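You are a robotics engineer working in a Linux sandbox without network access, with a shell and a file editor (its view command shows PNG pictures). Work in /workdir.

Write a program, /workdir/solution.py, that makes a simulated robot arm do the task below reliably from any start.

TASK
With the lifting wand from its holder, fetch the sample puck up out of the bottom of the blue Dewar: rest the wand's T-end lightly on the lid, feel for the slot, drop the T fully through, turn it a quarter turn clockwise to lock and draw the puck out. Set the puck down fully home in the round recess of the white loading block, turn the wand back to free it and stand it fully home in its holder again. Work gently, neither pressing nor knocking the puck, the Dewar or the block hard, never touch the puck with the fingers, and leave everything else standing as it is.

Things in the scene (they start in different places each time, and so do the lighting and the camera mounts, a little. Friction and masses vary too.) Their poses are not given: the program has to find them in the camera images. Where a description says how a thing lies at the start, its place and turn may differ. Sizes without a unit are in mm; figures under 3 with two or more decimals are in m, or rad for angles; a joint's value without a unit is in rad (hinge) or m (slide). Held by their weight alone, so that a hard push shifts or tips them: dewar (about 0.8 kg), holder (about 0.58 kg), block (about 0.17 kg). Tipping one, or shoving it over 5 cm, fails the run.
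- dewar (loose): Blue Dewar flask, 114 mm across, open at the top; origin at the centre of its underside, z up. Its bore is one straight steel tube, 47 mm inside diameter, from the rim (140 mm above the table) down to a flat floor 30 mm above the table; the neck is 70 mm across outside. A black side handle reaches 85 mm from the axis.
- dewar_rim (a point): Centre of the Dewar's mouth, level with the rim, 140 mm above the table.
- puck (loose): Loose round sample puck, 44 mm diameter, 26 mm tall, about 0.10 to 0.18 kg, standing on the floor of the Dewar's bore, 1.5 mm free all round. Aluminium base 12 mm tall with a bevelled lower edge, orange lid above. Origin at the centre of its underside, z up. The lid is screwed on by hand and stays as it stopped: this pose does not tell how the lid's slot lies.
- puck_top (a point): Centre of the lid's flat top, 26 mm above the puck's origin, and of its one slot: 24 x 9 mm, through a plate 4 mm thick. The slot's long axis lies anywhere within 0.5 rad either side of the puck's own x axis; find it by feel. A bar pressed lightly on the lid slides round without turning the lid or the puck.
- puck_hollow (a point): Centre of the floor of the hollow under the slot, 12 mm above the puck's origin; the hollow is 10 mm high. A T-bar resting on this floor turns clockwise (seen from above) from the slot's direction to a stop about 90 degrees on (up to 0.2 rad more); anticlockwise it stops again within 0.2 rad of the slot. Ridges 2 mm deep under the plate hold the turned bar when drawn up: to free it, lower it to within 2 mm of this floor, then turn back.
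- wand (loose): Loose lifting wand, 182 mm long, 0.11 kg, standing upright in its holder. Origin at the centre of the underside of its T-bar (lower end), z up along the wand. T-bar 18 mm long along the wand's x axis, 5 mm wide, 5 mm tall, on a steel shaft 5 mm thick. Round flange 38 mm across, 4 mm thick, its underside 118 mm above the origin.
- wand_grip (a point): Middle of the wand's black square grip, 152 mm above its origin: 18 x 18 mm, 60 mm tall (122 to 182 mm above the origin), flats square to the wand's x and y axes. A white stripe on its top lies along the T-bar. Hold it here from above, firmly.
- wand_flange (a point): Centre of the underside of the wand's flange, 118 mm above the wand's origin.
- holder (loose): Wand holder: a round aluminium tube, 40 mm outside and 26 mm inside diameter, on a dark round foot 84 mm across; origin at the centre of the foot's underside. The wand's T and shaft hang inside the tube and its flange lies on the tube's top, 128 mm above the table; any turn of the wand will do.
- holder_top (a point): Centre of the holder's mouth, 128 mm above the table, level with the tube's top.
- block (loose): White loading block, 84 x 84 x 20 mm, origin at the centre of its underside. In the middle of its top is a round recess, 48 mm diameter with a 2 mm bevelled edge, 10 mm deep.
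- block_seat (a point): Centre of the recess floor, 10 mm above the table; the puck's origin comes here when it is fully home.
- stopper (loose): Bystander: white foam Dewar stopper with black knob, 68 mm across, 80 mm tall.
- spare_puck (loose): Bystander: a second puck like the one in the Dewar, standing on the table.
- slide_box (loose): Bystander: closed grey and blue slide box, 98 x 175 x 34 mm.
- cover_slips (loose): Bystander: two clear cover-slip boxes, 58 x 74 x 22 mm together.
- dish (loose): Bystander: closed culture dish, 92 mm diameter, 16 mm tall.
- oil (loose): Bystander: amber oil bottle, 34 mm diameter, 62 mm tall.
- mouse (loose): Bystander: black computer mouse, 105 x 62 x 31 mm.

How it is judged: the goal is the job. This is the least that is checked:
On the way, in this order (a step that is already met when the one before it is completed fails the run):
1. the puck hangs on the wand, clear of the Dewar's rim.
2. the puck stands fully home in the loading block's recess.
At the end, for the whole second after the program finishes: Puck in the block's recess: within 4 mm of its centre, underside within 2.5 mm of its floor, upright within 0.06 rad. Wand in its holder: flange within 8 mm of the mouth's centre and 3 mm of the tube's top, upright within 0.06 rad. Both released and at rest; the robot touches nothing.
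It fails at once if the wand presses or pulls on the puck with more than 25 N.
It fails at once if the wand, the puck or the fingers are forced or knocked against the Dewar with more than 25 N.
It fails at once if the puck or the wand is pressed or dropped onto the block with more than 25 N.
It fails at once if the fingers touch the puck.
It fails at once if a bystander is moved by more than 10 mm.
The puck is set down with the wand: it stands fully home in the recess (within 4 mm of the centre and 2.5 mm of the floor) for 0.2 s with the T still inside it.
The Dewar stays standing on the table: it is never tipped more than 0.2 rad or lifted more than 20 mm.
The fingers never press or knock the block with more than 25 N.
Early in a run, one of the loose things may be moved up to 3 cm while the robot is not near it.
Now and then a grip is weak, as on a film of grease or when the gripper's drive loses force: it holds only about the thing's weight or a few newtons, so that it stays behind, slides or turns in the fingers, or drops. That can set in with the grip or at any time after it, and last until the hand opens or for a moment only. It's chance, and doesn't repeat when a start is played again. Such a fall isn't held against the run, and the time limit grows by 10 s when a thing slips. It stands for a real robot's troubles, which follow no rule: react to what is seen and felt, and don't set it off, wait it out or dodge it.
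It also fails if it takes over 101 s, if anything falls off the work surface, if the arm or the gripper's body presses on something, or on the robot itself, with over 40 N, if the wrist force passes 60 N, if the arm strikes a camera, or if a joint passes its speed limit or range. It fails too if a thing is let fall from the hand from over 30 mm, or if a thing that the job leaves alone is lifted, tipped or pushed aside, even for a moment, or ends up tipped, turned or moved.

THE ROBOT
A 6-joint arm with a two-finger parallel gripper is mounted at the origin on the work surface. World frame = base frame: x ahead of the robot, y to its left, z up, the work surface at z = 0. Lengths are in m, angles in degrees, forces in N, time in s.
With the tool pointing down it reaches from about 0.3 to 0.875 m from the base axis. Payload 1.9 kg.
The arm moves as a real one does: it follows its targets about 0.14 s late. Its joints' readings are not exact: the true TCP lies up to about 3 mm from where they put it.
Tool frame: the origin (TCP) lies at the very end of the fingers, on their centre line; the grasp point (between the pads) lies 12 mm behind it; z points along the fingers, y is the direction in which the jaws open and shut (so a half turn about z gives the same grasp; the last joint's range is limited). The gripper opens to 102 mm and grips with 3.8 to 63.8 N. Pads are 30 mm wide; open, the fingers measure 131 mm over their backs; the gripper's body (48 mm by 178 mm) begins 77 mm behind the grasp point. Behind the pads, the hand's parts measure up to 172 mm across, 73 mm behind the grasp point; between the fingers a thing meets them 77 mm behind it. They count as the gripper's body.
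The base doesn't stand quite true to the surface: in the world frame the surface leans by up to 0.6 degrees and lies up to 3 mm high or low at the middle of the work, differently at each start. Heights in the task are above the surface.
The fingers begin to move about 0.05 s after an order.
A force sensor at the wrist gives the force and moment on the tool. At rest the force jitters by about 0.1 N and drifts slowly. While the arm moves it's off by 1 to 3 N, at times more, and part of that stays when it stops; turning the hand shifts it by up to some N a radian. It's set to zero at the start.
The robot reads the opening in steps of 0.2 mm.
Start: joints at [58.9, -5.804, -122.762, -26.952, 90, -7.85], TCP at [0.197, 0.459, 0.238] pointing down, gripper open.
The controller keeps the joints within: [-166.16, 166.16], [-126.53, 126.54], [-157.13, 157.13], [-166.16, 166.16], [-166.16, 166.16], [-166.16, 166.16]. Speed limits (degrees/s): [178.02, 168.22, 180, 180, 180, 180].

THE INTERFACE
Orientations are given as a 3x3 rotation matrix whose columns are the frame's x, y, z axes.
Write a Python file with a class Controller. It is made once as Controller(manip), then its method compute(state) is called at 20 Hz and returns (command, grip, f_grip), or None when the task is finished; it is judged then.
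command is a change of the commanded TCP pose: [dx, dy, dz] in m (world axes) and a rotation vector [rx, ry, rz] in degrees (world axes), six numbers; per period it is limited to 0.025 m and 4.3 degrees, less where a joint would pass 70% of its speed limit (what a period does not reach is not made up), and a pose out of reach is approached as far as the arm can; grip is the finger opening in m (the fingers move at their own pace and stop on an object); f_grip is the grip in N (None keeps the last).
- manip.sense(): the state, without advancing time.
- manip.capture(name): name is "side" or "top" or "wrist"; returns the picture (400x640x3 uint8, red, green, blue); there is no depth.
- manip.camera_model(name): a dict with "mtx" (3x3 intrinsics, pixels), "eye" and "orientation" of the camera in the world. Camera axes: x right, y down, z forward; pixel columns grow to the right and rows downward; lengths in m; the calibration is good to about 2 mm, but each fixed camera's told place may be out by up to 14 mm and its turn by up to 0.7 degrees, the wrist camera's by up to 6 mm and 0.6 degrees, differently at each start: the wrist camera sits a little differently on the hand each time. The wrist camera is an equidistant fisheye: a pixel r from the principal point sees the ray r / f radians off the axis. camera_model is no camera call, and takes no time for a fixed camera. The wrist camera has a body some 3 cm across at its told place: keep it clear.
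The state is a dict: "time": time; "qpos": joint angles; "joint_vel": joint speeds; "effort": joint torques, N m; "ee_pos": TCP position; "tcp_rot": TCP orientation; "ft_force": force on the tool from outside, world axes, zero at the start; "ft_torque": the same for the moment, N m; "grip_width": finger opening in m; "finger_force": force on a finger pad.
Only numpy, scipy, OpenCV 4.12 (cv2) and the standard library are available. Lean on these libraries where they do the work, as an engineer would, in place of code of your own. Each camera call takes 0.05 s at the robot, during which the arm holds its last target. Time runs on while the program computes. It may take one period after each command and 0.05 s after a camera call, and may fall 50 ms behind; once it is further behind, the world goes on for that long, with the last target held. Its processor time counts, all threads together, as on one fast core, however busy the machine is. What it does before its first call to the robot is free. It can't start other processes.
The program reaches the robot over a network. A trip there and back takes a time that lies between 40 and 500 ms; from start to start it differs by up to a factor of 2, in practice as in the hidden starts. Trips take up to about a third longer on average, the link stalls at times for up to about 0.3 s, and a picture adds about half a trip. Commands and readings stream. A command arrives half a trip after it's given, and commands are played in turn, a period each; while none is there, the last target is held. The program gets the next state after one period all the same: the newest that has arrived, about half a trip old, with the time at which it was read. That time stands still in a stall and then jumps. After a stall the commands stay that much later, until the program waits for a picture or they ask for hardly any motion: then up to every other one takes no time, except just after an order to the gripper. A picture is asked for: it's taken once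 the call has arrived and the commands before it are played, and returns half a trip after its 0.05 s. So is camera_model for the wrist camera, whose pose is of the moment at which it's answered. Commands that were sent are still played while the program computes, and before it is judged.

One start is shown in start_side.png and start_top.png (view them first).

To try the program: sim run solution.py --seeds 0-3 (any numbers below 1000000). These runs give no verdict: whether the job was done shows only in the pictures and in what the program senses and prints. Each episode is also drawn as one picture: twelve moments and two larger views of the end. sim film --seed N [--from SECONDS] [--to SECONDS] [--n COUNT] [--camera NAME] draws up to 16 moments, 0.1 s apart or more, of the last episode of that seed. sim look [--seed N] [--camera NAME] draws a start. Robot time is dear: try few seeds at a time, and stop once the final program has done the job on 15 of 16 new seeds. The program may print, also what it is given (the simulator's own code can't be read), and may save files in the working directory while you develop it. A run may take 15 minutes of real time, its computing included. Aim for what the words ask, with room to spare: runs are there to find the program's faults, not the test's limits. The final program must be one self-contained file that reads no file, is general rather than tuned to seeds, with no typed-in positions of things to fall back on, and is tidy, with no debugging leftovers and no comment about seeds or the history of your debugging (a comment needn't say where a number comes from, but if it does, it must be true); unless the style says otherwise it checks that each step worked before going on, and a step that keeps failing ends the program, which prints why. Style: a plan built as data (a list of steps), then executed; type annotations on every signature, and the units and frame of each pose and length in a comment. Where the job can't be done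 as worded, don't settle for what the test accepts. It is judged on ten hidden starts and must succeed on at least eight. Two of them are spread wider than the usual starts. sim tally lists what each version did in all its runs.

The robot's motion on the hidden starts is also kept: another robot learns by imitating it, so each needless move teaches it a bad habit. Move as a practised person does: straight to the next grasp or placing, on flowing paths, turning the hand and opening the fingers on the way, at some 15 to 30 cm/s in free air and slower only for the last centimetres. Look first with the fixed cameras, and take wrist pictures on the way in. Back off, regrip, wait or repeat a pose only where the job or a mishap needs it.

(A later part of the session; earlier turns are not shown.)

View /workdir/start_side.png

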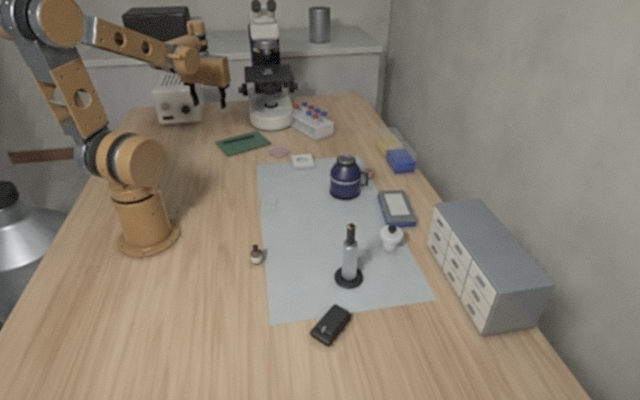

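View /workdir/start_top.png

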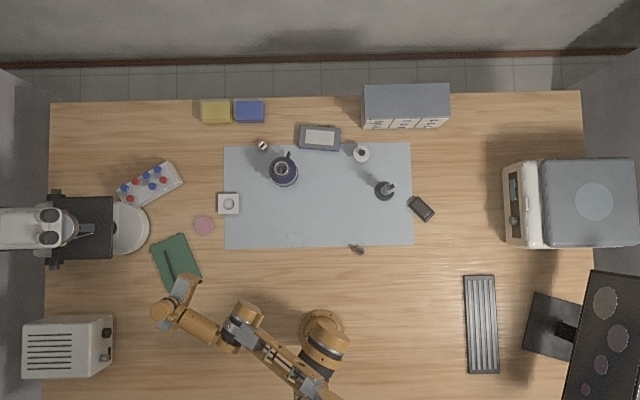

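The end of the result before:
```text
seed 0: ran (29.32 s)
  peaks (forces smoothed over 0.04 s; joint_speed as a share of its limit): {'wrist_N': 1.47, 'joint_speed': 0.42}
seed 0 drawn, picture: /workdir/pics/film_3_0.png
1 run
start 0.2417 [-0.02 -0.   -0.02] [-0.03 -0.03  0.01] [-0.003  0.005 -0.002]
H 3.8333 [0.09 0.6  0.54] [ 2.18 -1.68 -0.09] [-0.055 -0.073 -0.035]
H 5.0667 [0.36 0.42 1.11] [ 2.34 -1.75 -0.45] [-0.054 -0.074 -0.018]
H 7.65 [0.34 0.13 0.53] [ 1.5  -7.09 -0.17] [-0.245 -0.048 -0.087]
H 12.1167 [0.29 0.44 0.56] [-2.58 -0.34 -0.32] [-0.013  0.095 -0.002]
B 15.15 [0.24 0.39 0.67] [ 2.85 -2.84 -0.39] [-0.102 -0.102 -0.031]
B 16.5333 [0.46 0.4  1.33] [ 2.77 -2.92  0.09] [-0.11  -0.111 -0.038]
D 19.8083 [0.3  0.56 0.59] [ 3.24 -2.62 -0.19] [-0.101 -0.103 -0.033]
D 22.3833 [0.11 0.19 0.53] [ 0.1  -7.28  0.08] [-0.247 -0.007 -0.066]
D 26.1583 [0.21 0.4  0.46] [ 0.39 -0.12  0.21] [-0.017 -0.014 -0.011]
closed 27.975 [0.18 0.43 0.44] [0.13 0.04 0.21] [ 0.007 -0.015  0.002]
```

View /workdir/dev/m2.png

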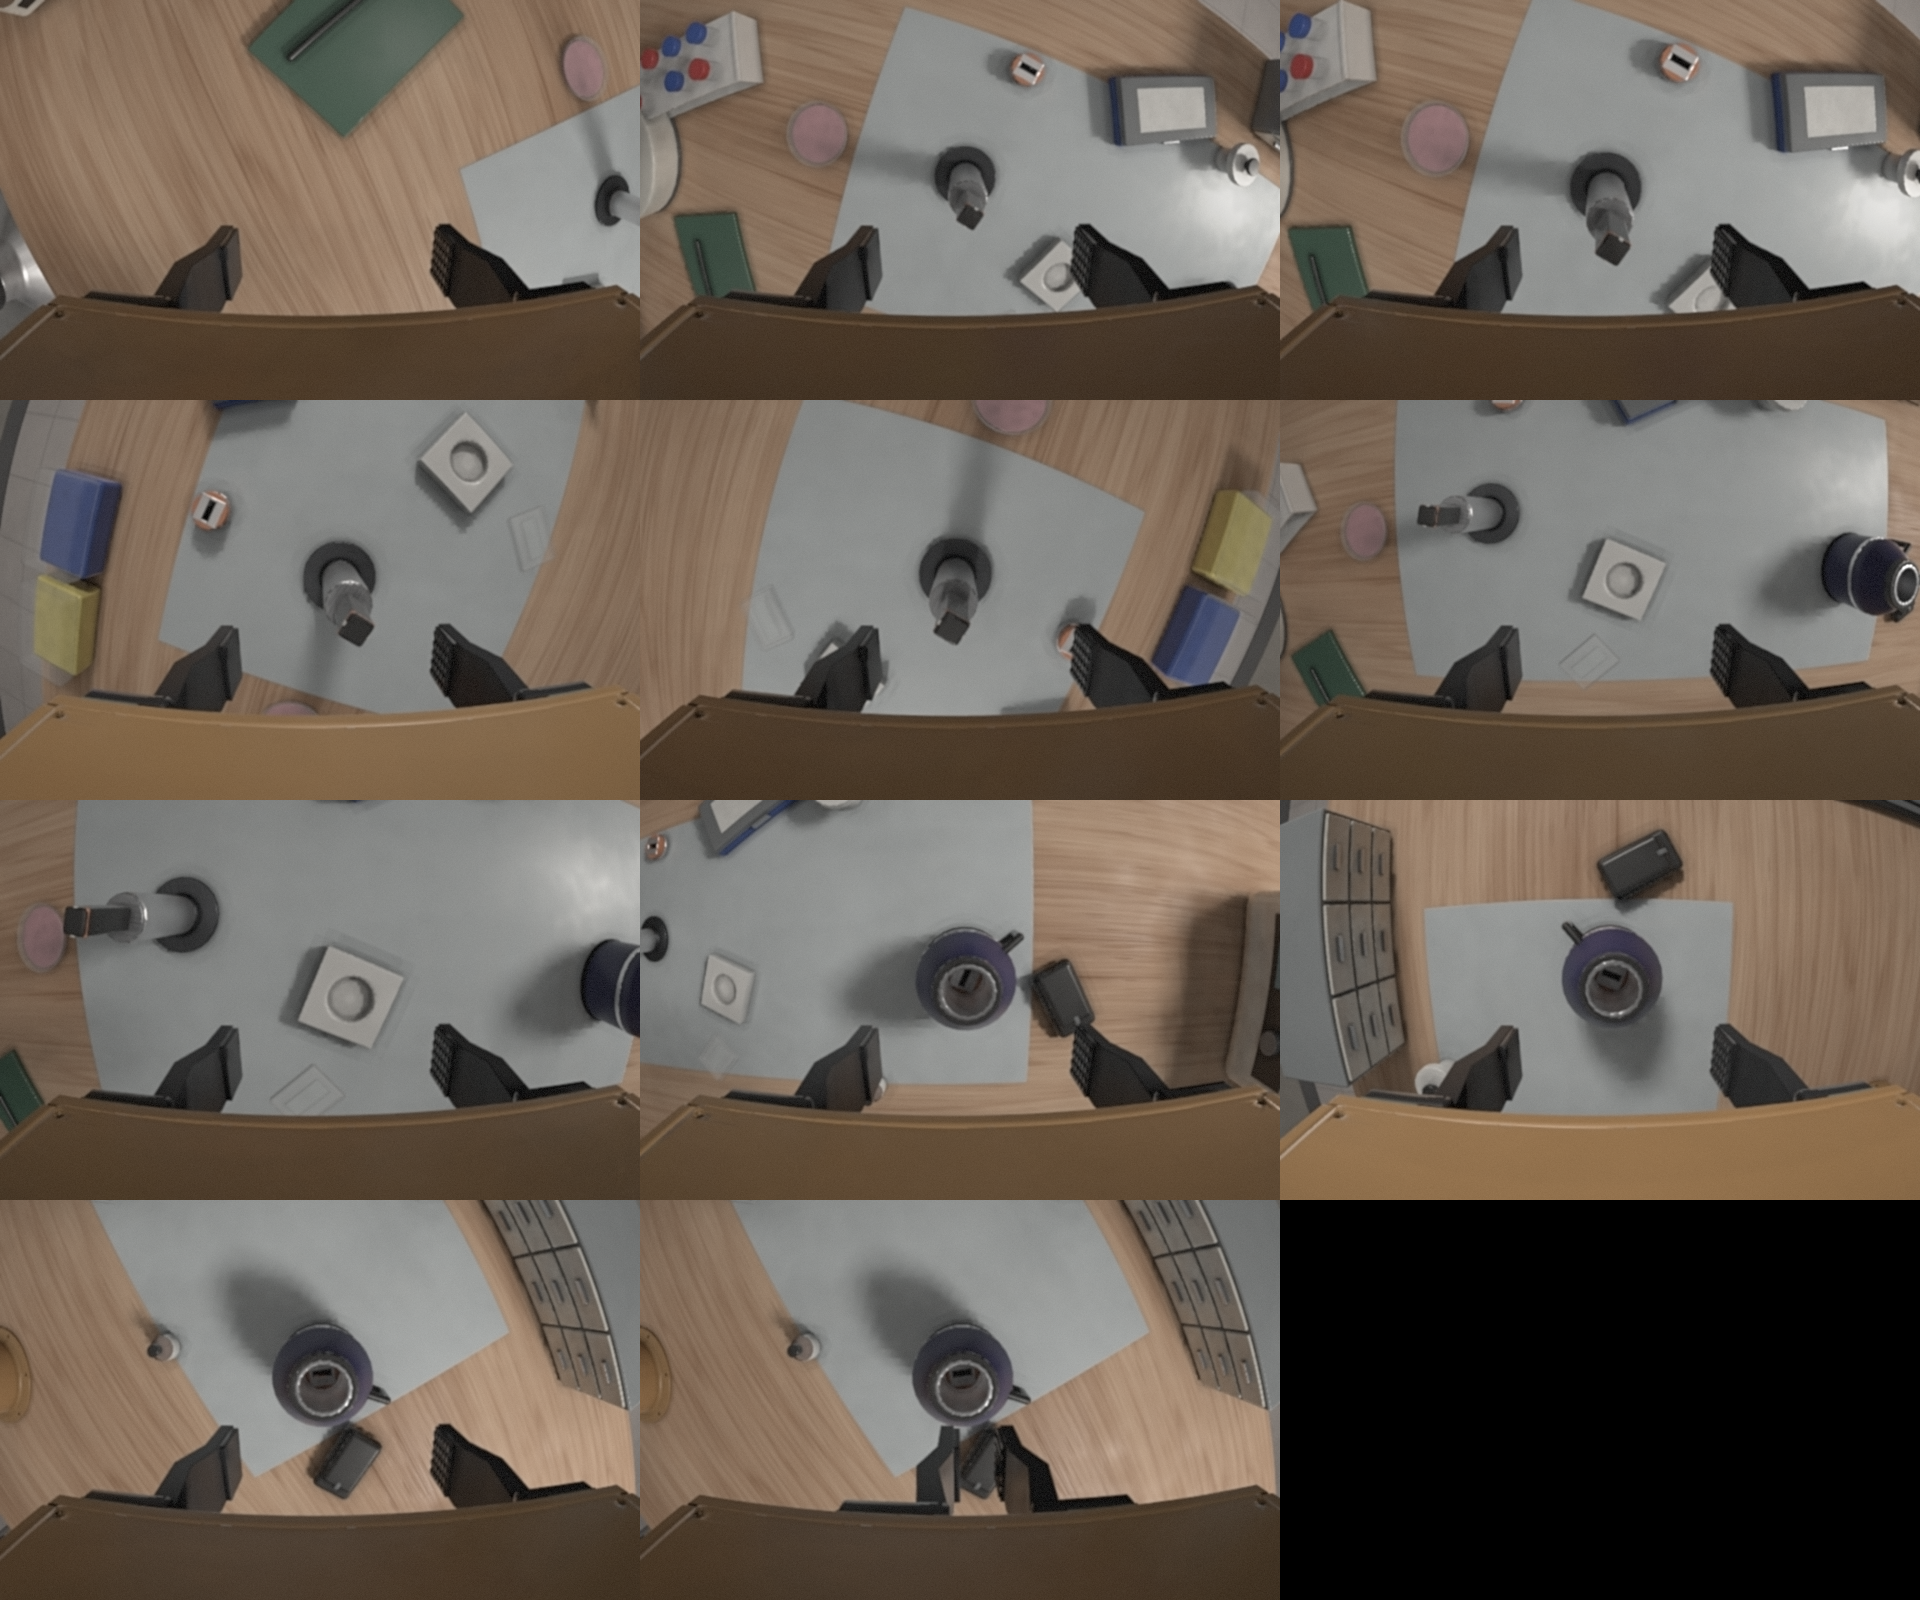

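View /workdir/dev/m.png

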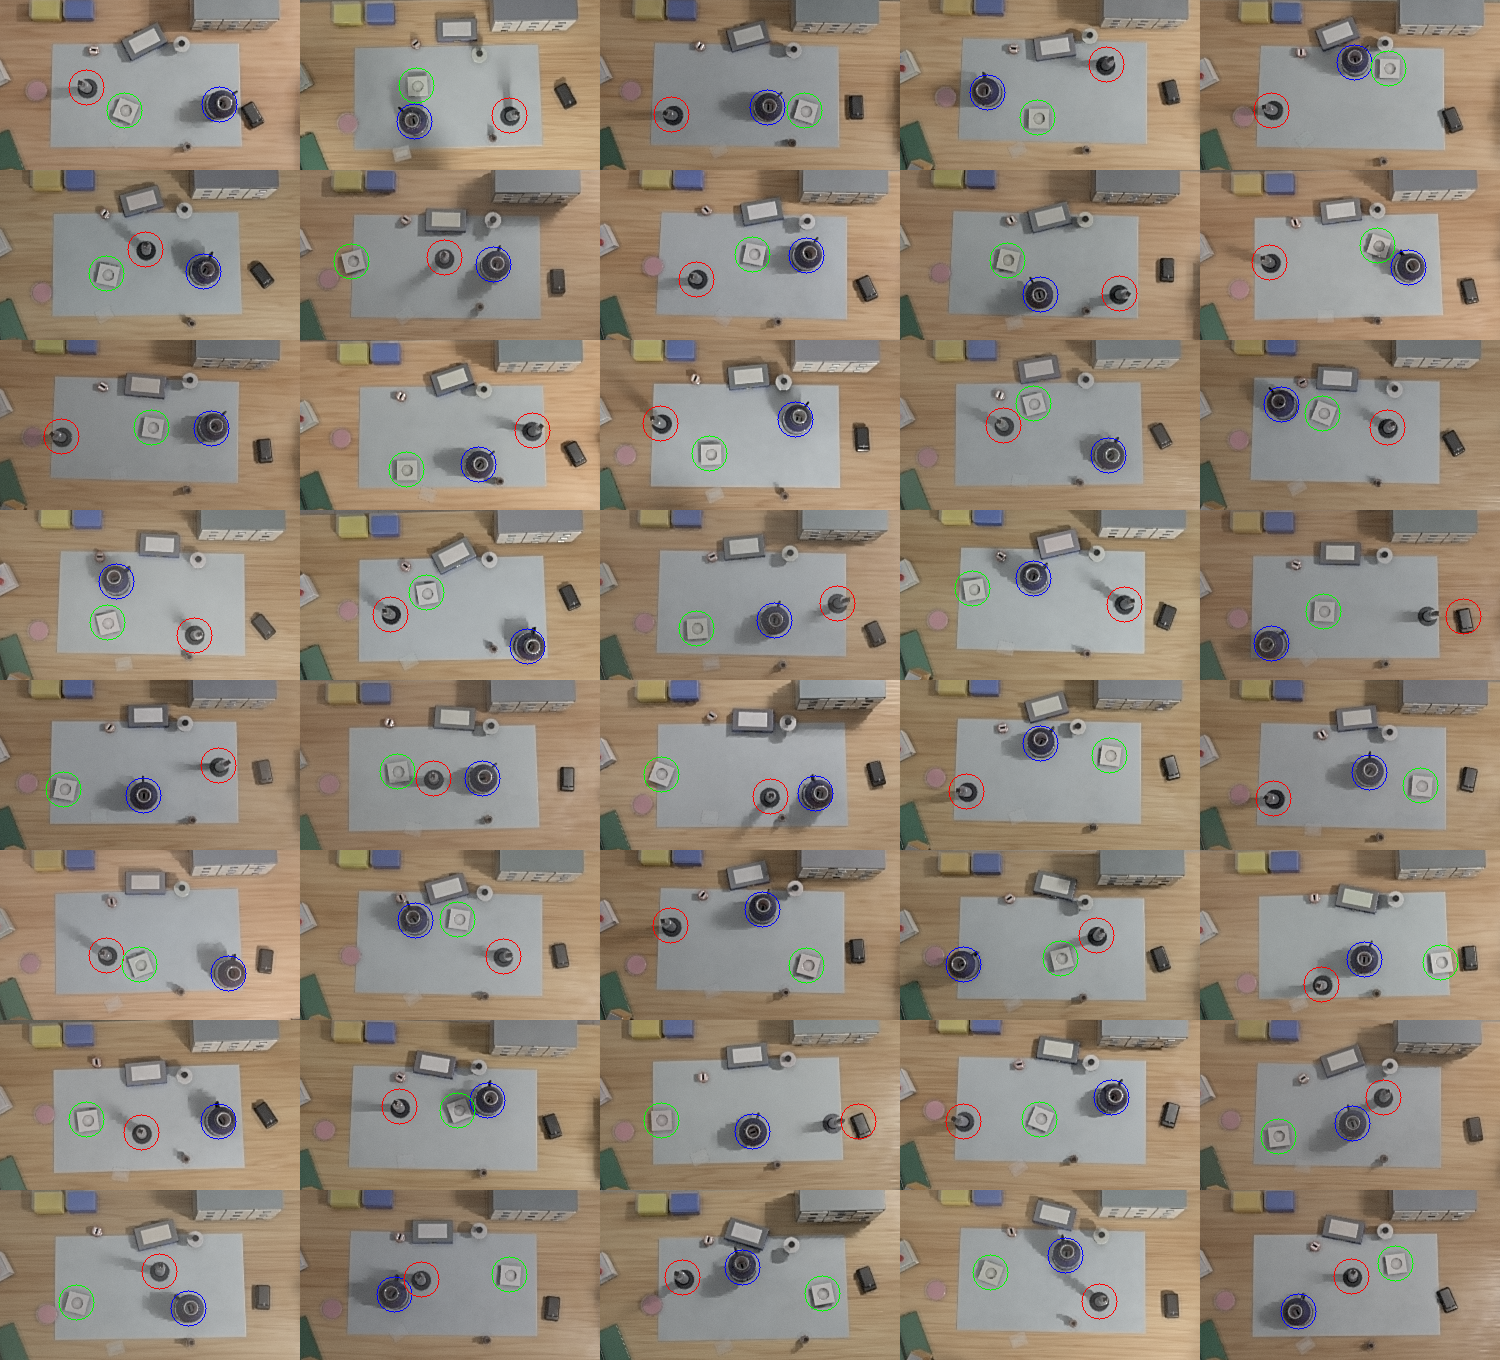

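```bash
cd /workdir; python3 -c "
import pickle,cv2,numpy as np
d=pickle.load(open('data/e1.pkl','rb'))
P=d['pics']
def c(i,x,y,r=65): return cv2.resize(((P[i][1][y-r:y+r,x-r:x+r,::-1]/255.)**.6*255).astype(np.uint8),(520,520),interpolation=cv2.INTER_CUBIC)
I=[c(2,328,210),c(3,345,195),c(4,315,195),c(5,190,115),c(6,130,115),c(6,350,195),c(7,328,180),c(8,332,178),c(9,322,178)]
cv2.imwrite('dev/m2.png',np.vstack([np.hstack(I[i:i+3]) for i in range(0,9,3)]))"
```

View /workdir/dev/m2.png

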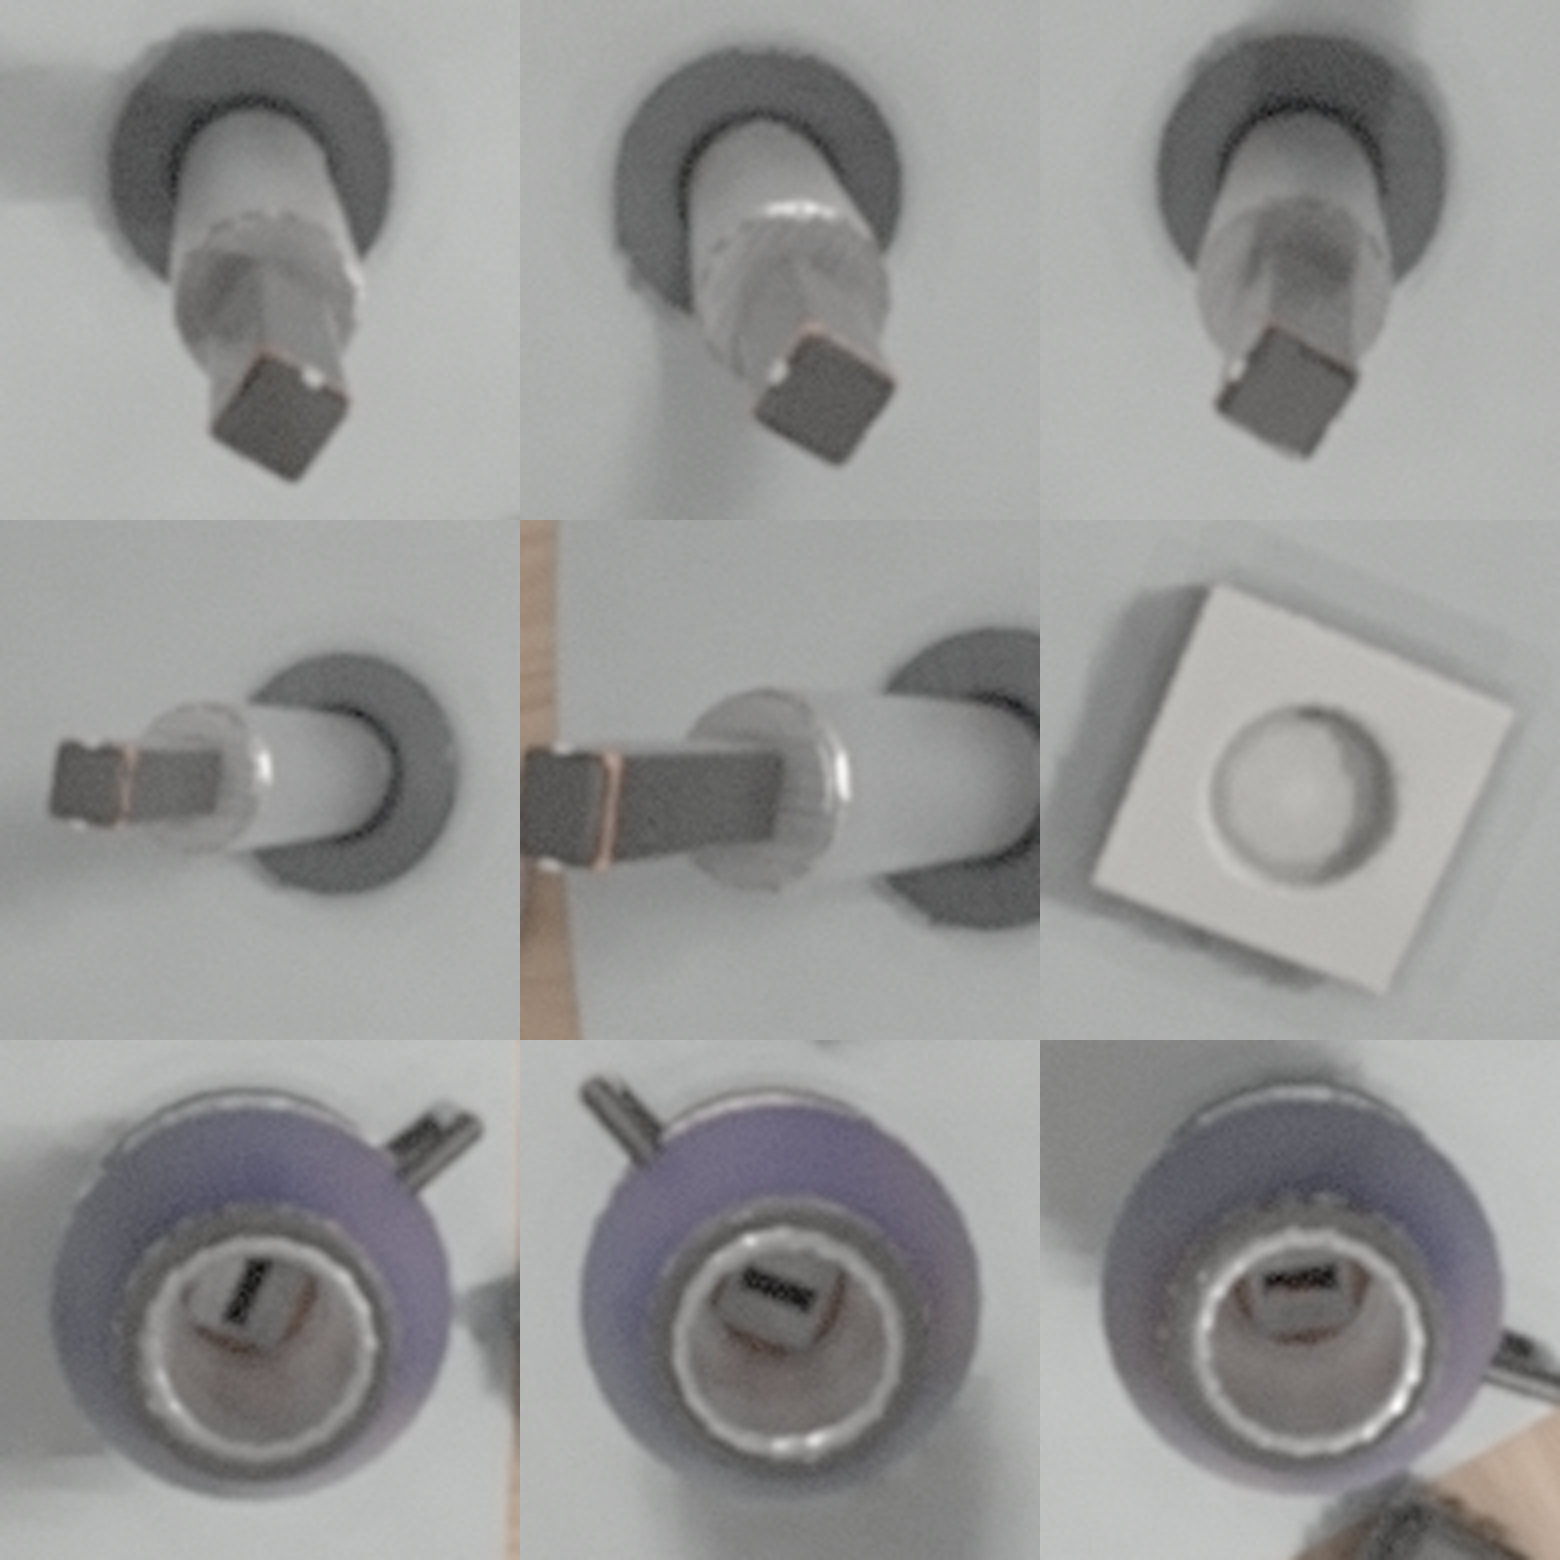

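```bash
cd /workdir; time (for s in $(seq 0 149); do f=$(sim look --seed $s --camera wrist | awk '{print $2}'); mv $f data/look/wrist_$s.png; done); python3 -c "
import cv2,numpy as np
I=[cv2.resize(((cv2.imread(f'data/look/wrist_{i}.png')[195:350]/255.)**.7*255).astype(np.uint8),None,fx=3,fy=3,interpolation=cv2.INTER_CUBIC) for i in range(4)]
cv2.imwrite('dev/m.png',np.vstack(I))
I=[cv2.imread(f'data/look/wrist_{i}.png')[180:360] for i in range(4,28)]
cv2.imwrite('dev/m2.png',np.vstack([np.hstack(I[i:i+3]) for i in range(0,24,3)]))"
```

View /workdir/dev/m.png

View /workdir/dev/m2.png

```text

real	3m48.989s
user	0m4.002s
sys	0m1.036s
```

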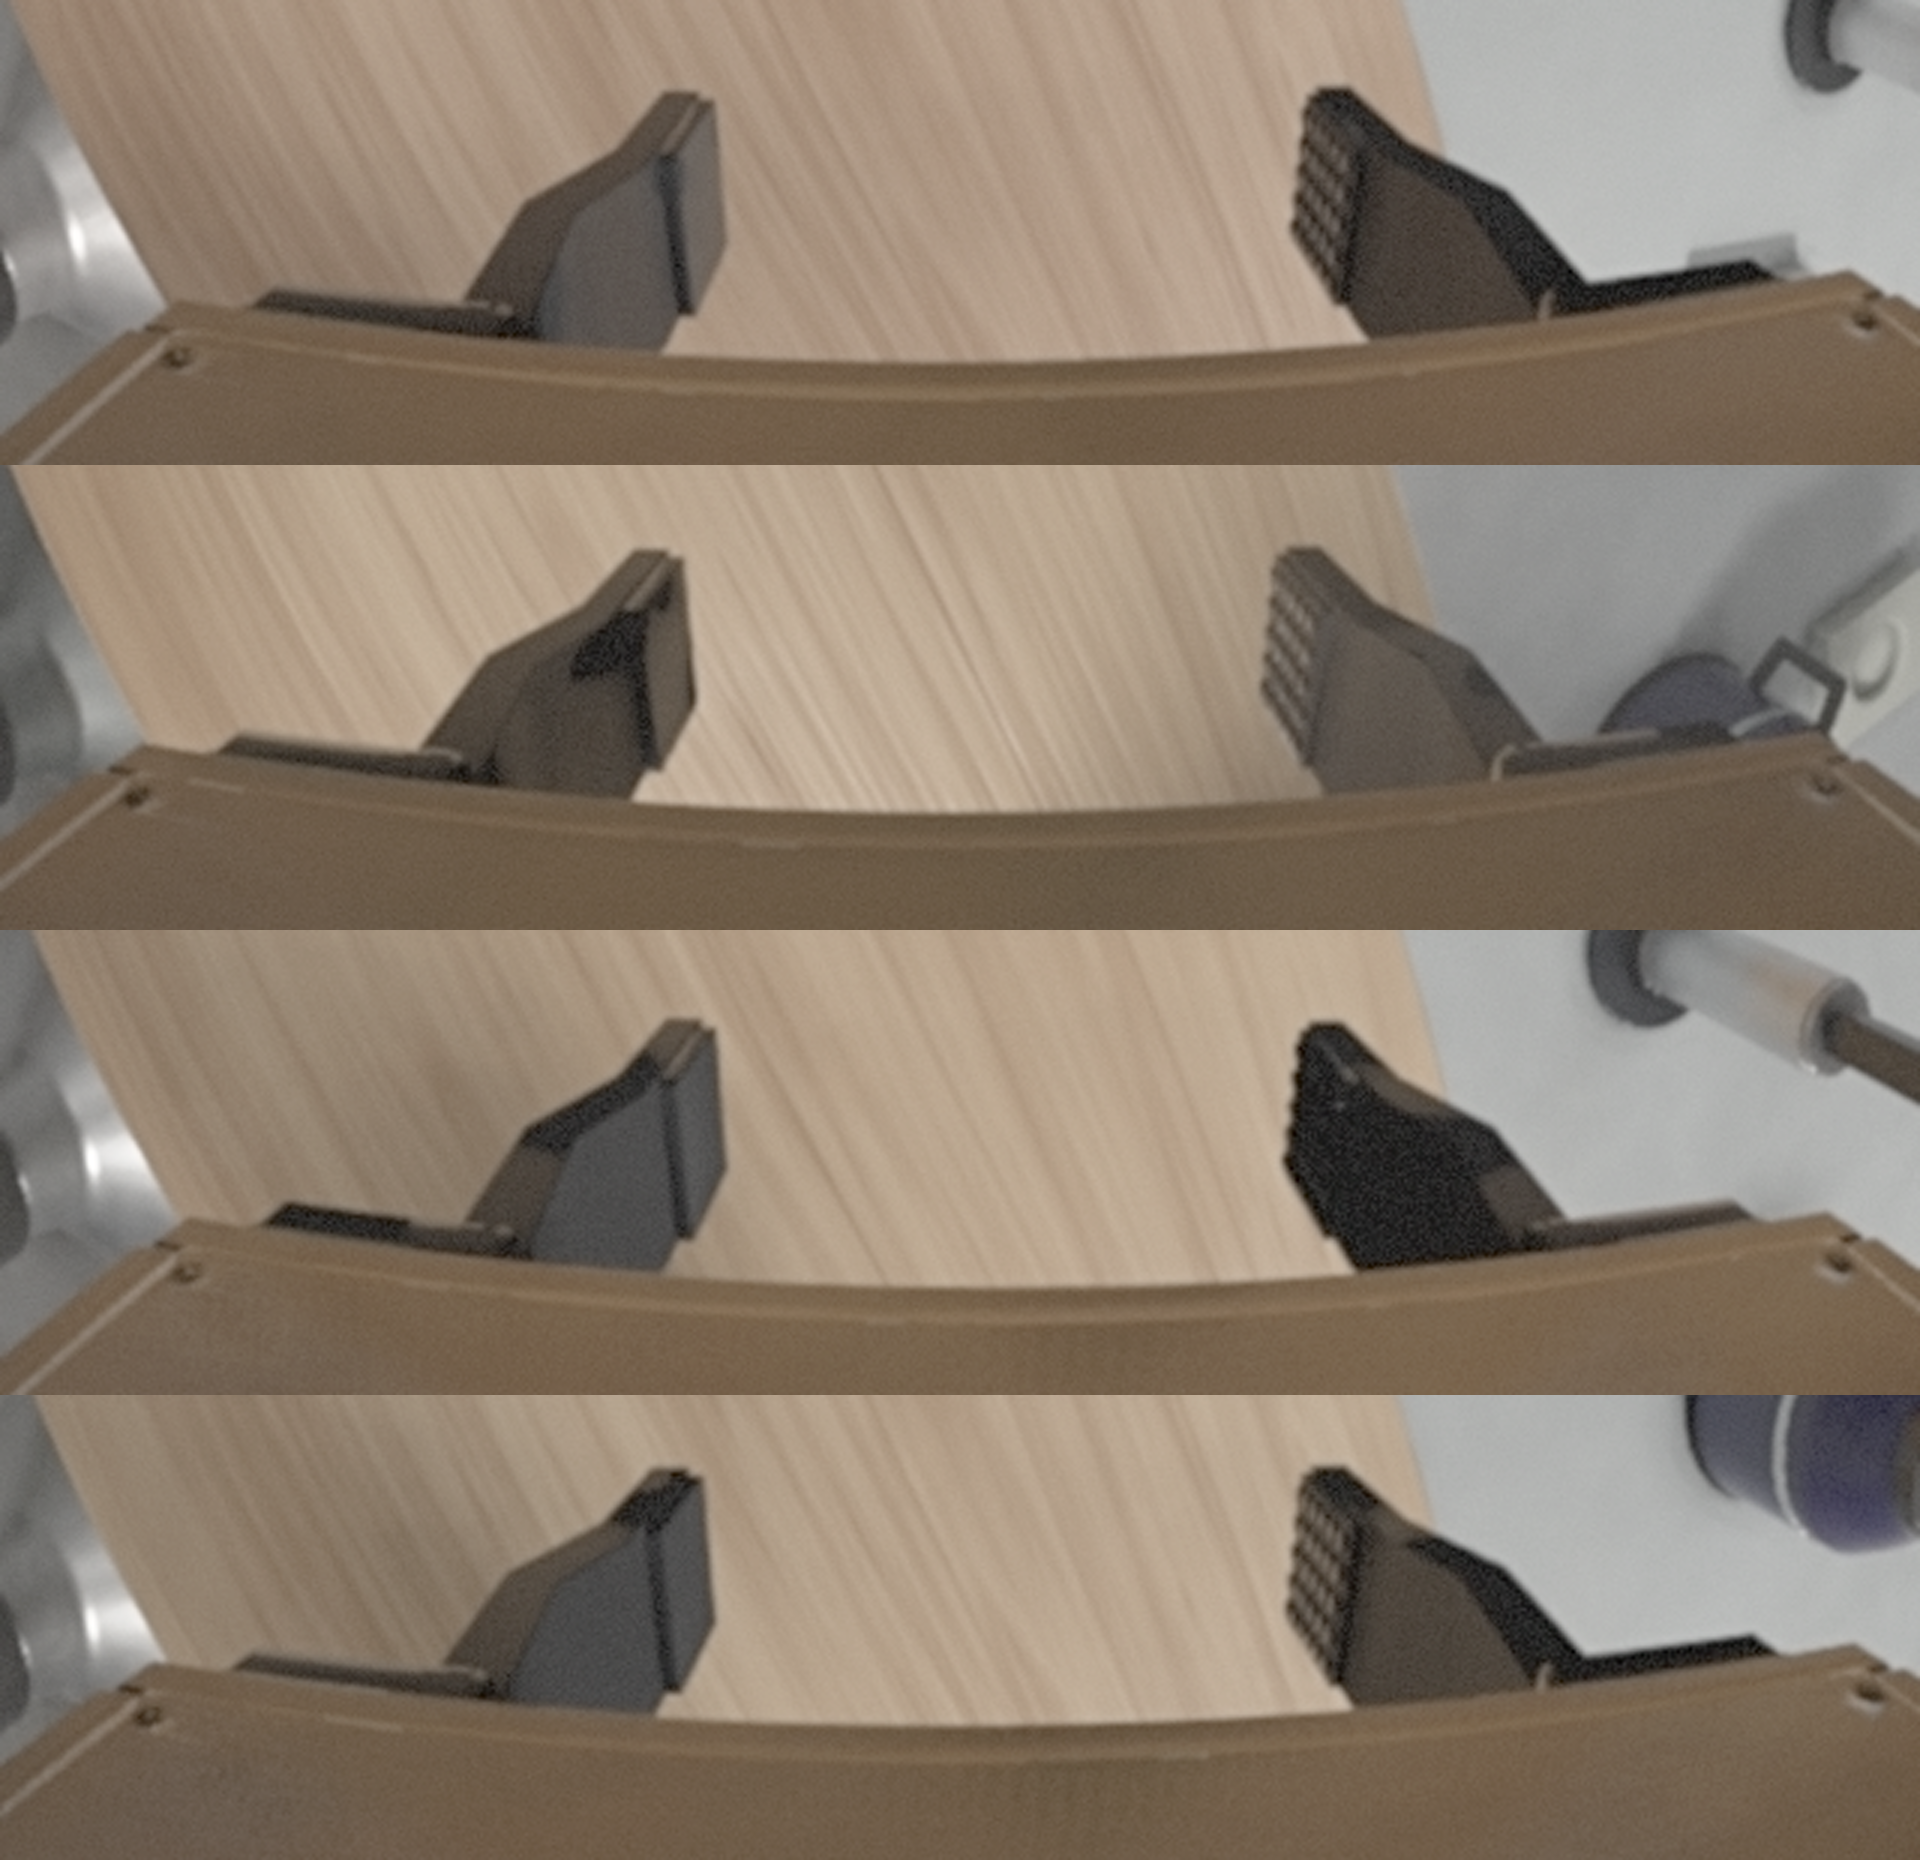

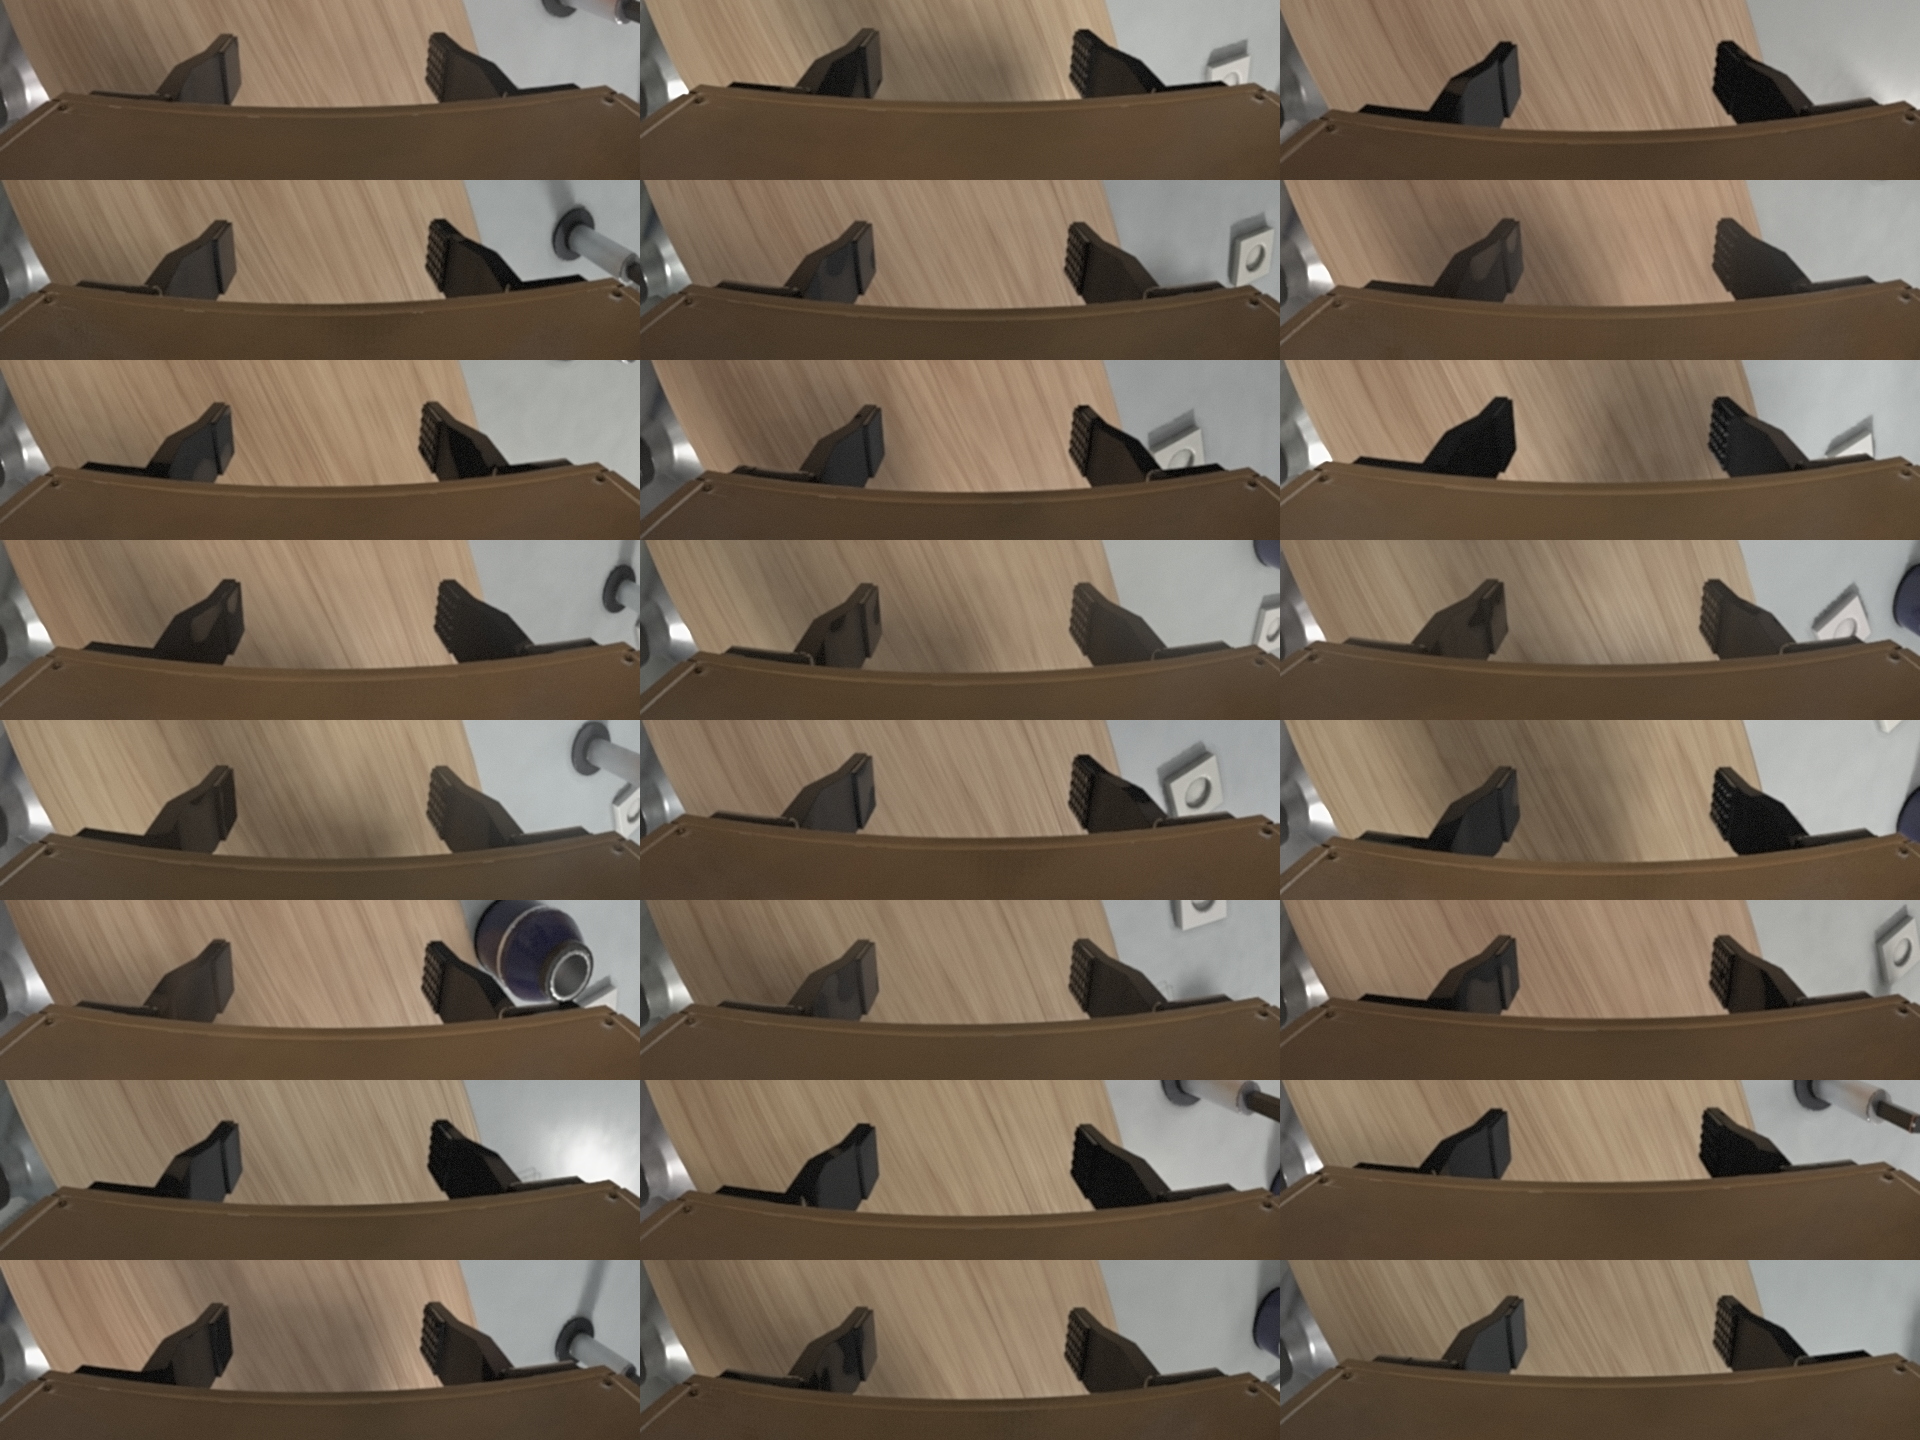

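```bash
cd /workdir; cat > dev/handfit.py <<'E'
import numpy as np, cv2, pickle, glob
from scipy.spatial.transform import Rotation as Rot
from scipy.optimize import least_squares
from scipy.ndimage import map_coordinates
from scipy.sparse import lil_matrix
np.set_printoptions(precision=2,suppress=True,linewidth=170)
d=pickle.load(open('data/e1.pkl','rb'))
for p in d['pics'][:4]:
    cm,st=p[2],p[3]; Rt=st['tcp_rot']; e0=Rt.T@(cm['eye']-st['ee_pos']); R0=Rt.T@cm['orientation']; print(e0*1000,Rot.from_matrix(R0).as_rotvec(degrees=True))
K=cm['mtx']; f=K[0,0]; c0=K[:2,2]
def proj(P,xi):
    c=(P-e0-xi[:3]*1e-3)@(Rot.from_rotvec(xi[3:],degrees=True).as_matrix()@R0)
    r=np.hypot(c[...,0],c[...,1])+1e-12
    return c0+f*(np.arctan2(r,c[...,2])/r)[...,None]*c[...,:2]
def back(uv,z):
    q=(np.array(uv)-c0)/f; r=np.linalg.norm(q); ray=R0@np.r_[np.sin(r)*q/r,np.cos(r)]
    return e0+ray*(z-e0[2])/ray[2]
Z=lambda x,y:((x+.5)/3-.5,(y+.5)/3-.5+195)
S=[((470,300,-.07),(523,205,-.05)),((523,205,-.05),(618,150,-.025)),((618,150,-.025),(666,93,0)),((666,93,0),(697,92,0)),((714,102,0),(727,240,0)),((727,240,0),(695,312,-.025)),
((1335,300,-.025),(1292,232,0)),((1292,232,0),(1305,100,0)),((1312,89,0),(1348,88,0)),((1348,88,0),(1402,145,-.025)),((1402,145,-.025),(1505,190,-.05)),((1505,190,-.05),(1585,285,-.07)),
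((700,356,-.089),(1330,349,-.089)),((182,301,-.089),(245,309,-.089)),((1785,279,-.089),(1845,271,-.089))]
M=np.array([[back(Z(*a[:2]),a[2]) for a in s] for s in S])
NS=[6,6,5,3,8,5,5,8,3,5,6,6,24,4,4]
idx=np.concatenate([[i]*n for i,n in enumerate(NS)]); U=np.concatenate([np.linspace(.2,.8,n) if n<20 else np.linspace(0,1,n) for n in NS])[:,None]
def pts(M,xi):
    P=M[idx,0]*(1-U)+M[idx,1]*U; T=(M[idx,1]-M[idx,0])*.01
    uv=proj(P,xi); t=proj(P+T,xi)-uv; t/=np.linalg.norm(t,axis=1,keepdims=True)
    return uv,np.c_[t[:,1],-t[:,0]]
def search(g,uv,n,R):
    s=np.arange(-R-1,R+1.01,.5); Q=uv[:,None]+n[:,None]*s[None,:,None]
    v=map_coordinates(g,[Q[...,1],Q[...,0]],order=1,mode='nearest'); G=v[:,2:]-v[:,:-2]; s=s[1:-1]
    k=G[:,1:-1].argmax(1)+1; i=np.arange(len(k)); a,b,c=G[i,k-1],G[i,k],G[i,k+1]
    o=s[k]+.5*np.clip(.5*(a-c)/np.minimum(a-2*b+c,-1e-6),-1,1)
    return uv+n*o[:,None],b
G=[cv2.GaussianBlur(cv2.imread(f'data/look/wrist_{s}.png').astype(np.float32).mean(2),(0,0),.8) for s in range(150)]
def fit(g,M,xi,Rs):
    for R in Rs:
        uv,n=pts(M,xi); q,b=search(g,uv,n,R); w=(b>3)*1.
        r=least_squares(lambda x:np.r_[w*((pts(M,x)[0]-q)*n).sum(1),x/[3,3,3,.4,.4,.4]*.2],xi,loss='soft_l1' if R>3 else 'cauchy',f_scale=.4); xi=r.x
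    return xi,q,w,r.fun[:-6]
X=np.zeros((150,6))
for it in range(4):
    O=[fit(g,M,x,(22,10,4,2) if it<2 else (3,2)) for g,x in zip(G,X)]; X=np.array([o[0] for o in O])
    print('rms',np.sort([np.median(np.abs(o[3])) for o in O])[[0,75,140,147,149]],X.mean(0),X.std(0))
    N=len(idx); nm=M.size; M0=M.copy()
    def res(v):
        Mm=v[:nm].reshape(M.shape)*1e-3; Xs=v[nm:].reshape(-1,6); out=[]
        for o,x in zip(O,Xs):
            uv,n=pts(Mm,x); out.append(o[2]*((uv-o[1])*n).sum(1))
        known=np.r_[Mm[[3,4,7,8],:,2].ravel()*1e3*2,(Mm[12:,:,2].ravel()+.089)*1e3*2]
        return np.r_[np.concatenate(out),(Xs/[3,3,3,.4,.4,.4]*.15).ravel(),(Mm-M0).ravel()*1e3*.03,known]
    v=np.r_[M.ravel()*1e3,X.ravel()]
    from scipy.optimize._numdiff import approx_derivative
    import scipy.sparse as sp, scipy.sparse.linalg as sl
    nr=len(res(v)); A=lil_matrix((nr,len(v)),dtype=int)
    for s in range(150):
        A[s*N:(s+1)*N,nm+6*s:nm+6*s+6]=1
        for j in range(N): A[s*N+j,idx[j]*6:idx[j]*6+6]=1
    for j in range(900): A[150*N+j,nm+j]=1
    for j in range(nm): A[150*N+900+j,j]=1
    A[150*N+900+nm:,:nm]=1
    for k in range(4):
        r=res(v); J=approx_derivative(res,v,sparsity=A.tocsr(),abs_step=1e-4,method='2-point'); w=np.ones(nr); w[:150*N]=1/(1+(r[:150*N]/.4)**2)
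        v=v-sl.spsolve((J.T@sp.diags(w)@J).tocsc(),J.T@(w*r))
    M=v[:nm].reshape(M.shape)*1e-3; X=v[nm:].reshape(-1,6)
print(M.reshape(-1,6)*1000); print(X[:6]); print(X.mean(0),X.std(0),np.abs(X).max(0)); print(np.corrcoef(X.T))
print('norms',np.sort(np.linalg.norm(X[:,:3],axis=1))[::-1][:10],np.sort(np.linalg.norm(X[:,3:],axis=1))[::-1][:10])
R=np.array([o[3] for o in O]); print([round(float(np.median(np.abs(R[:,idx==i]))),2) for i in range(len(NS))])
pickle.dump((M,X,e0,R0),open('data/hand.pkl','wb'))
E
time python3 dev/handfit.py
```

```text
[  68.14   -4.53 -170.83] [-10.75 -10.77  89.52]
[  68.14   -4.52 -170.89] [-10.75 -10.76  89.52]
[  68.15   -4.55 -170.8 ] [-10.76 -10.77  89.52]
[  68.16   -4.53 -170.83] [-10.75 -10.77  89.52]
rms [0.22 0.31 0.35 0.37 0.5 ] [-3.55  4.29 -1.91  0.69 -0.05  0.05] [3.1  2.52 2.91 0.27 0.35 0.26]
rms [0.05 0.09 0.12 0.13 0.15] [-0.38 -0.01  2.82 -0.05  0.04 -0.04] [2.89 2.62 2.75 0.26 0.26 0.25]
rms [0.06 0.12 0.16 0.17 0.18] [ 0.06 -0.05  2.39  0.01 -0.01  0.02] [2.92 2.65 2.74 0.26 0.26 0.25]
rms [0.08 0.14 0.19 0.21 0.22] [ 0.38  0.33  2.28  0.06 -0.13  0.1 ] [2.93 2.61 2.77 0.26 0.26 0.25]
[[  13.5   -64.21  -72.51   14.09  -65.98  -52.55]
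 [  14.21  -68.21  -48.49   14.85  -59.01  -25.15]
 [  15.15  -58.87  -25.62   15.62  -58.43   -0.62]
 [  15.56  -58.01    0.01   15.5   -52.73    0.04]
 [  11.72  -49.54    0.03  -13.59  -49.56    0.02]
 [ -12.51  -49.08   -0.07  -14.62  -50.23  -25.28]
 [ -14.89   53.45  -23.37  -14.29   53.15   -1.48]
 [ -16.84   51.99    0.05   16.84   52.13    0.06]
 [  15.91   57.17    0.02   14.     63.     -0.03]
 [  15.16   60.56    0.32   14.37   61.56  -24.71]
 [  14.72   59.51  -20.02   12.41   77.72  -61.26]
 [  13.53   68.14  -56.18   13.03   67.09  -70.4 ]
 [  21.    -47.77  -89.22   20.75   31.25  -89.25]
 [  20.21  -94.36  -88.99   22.21 -106.3   -89.  ]
 [  26.6    90.52  -89.     16.39   96.49  -89.01]]
[[ 3.15 -3.3   4.67 -0.52  0.04  0.14]
 [ 2.08  4.06  3.81 -0.03  0.08  0.31]
 [ 4.38 -0.95  2.21  0.25 -0.02 -0.28]
 [-0.87 -0.9   5.32 -0.23  0.26  0.1 ]
 [-2.2  -0.09 -2.14 -0.06  0.35  0.37]
 [-4.8  -2.1   0.17  0.02  0.19 -0.28]]
[-0.02  0.04  2.75  0.01  0.03 -0.  ] [2.89 2.63 2.74 0.26 0.26 0.25] [5.85 5.86 7.59 0.67 0.65 0.53]
[[ 1.    0.01  0.03 -0.   -0.33  0.05]
 [ 0.01  1.   -0.08  0.36 -0.01  0.22]
 [ 0.03 -0.08  1.    0.04  0.02 -0.1 ]
 [-0.    0.36  0.04  1.   -0.02  0.02]
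 [-0.33 -0.01  0.02 -0.02  1.   -0.01]
 [ 0.05  0.22 -0.1   0.02 -0.01  1.  ]]
norms [8.42 8.32 8.06 7.97 7.97 7.96 7.9  7.88 7.8  7.73] [0.79 0.78 0.71 0.69 0.68 0.65 0.65 0.65 0.64 0.64]
[0.09, 0.17, 0.08, 0.09, 0.15, 0.1, 0.17, 0.23, 0.43, 0.13, 0.12, 0.08, 0.26, 0.0, 0.0]

real	0m27.956s
user	0m28.236s
sys	0m0.108s
```

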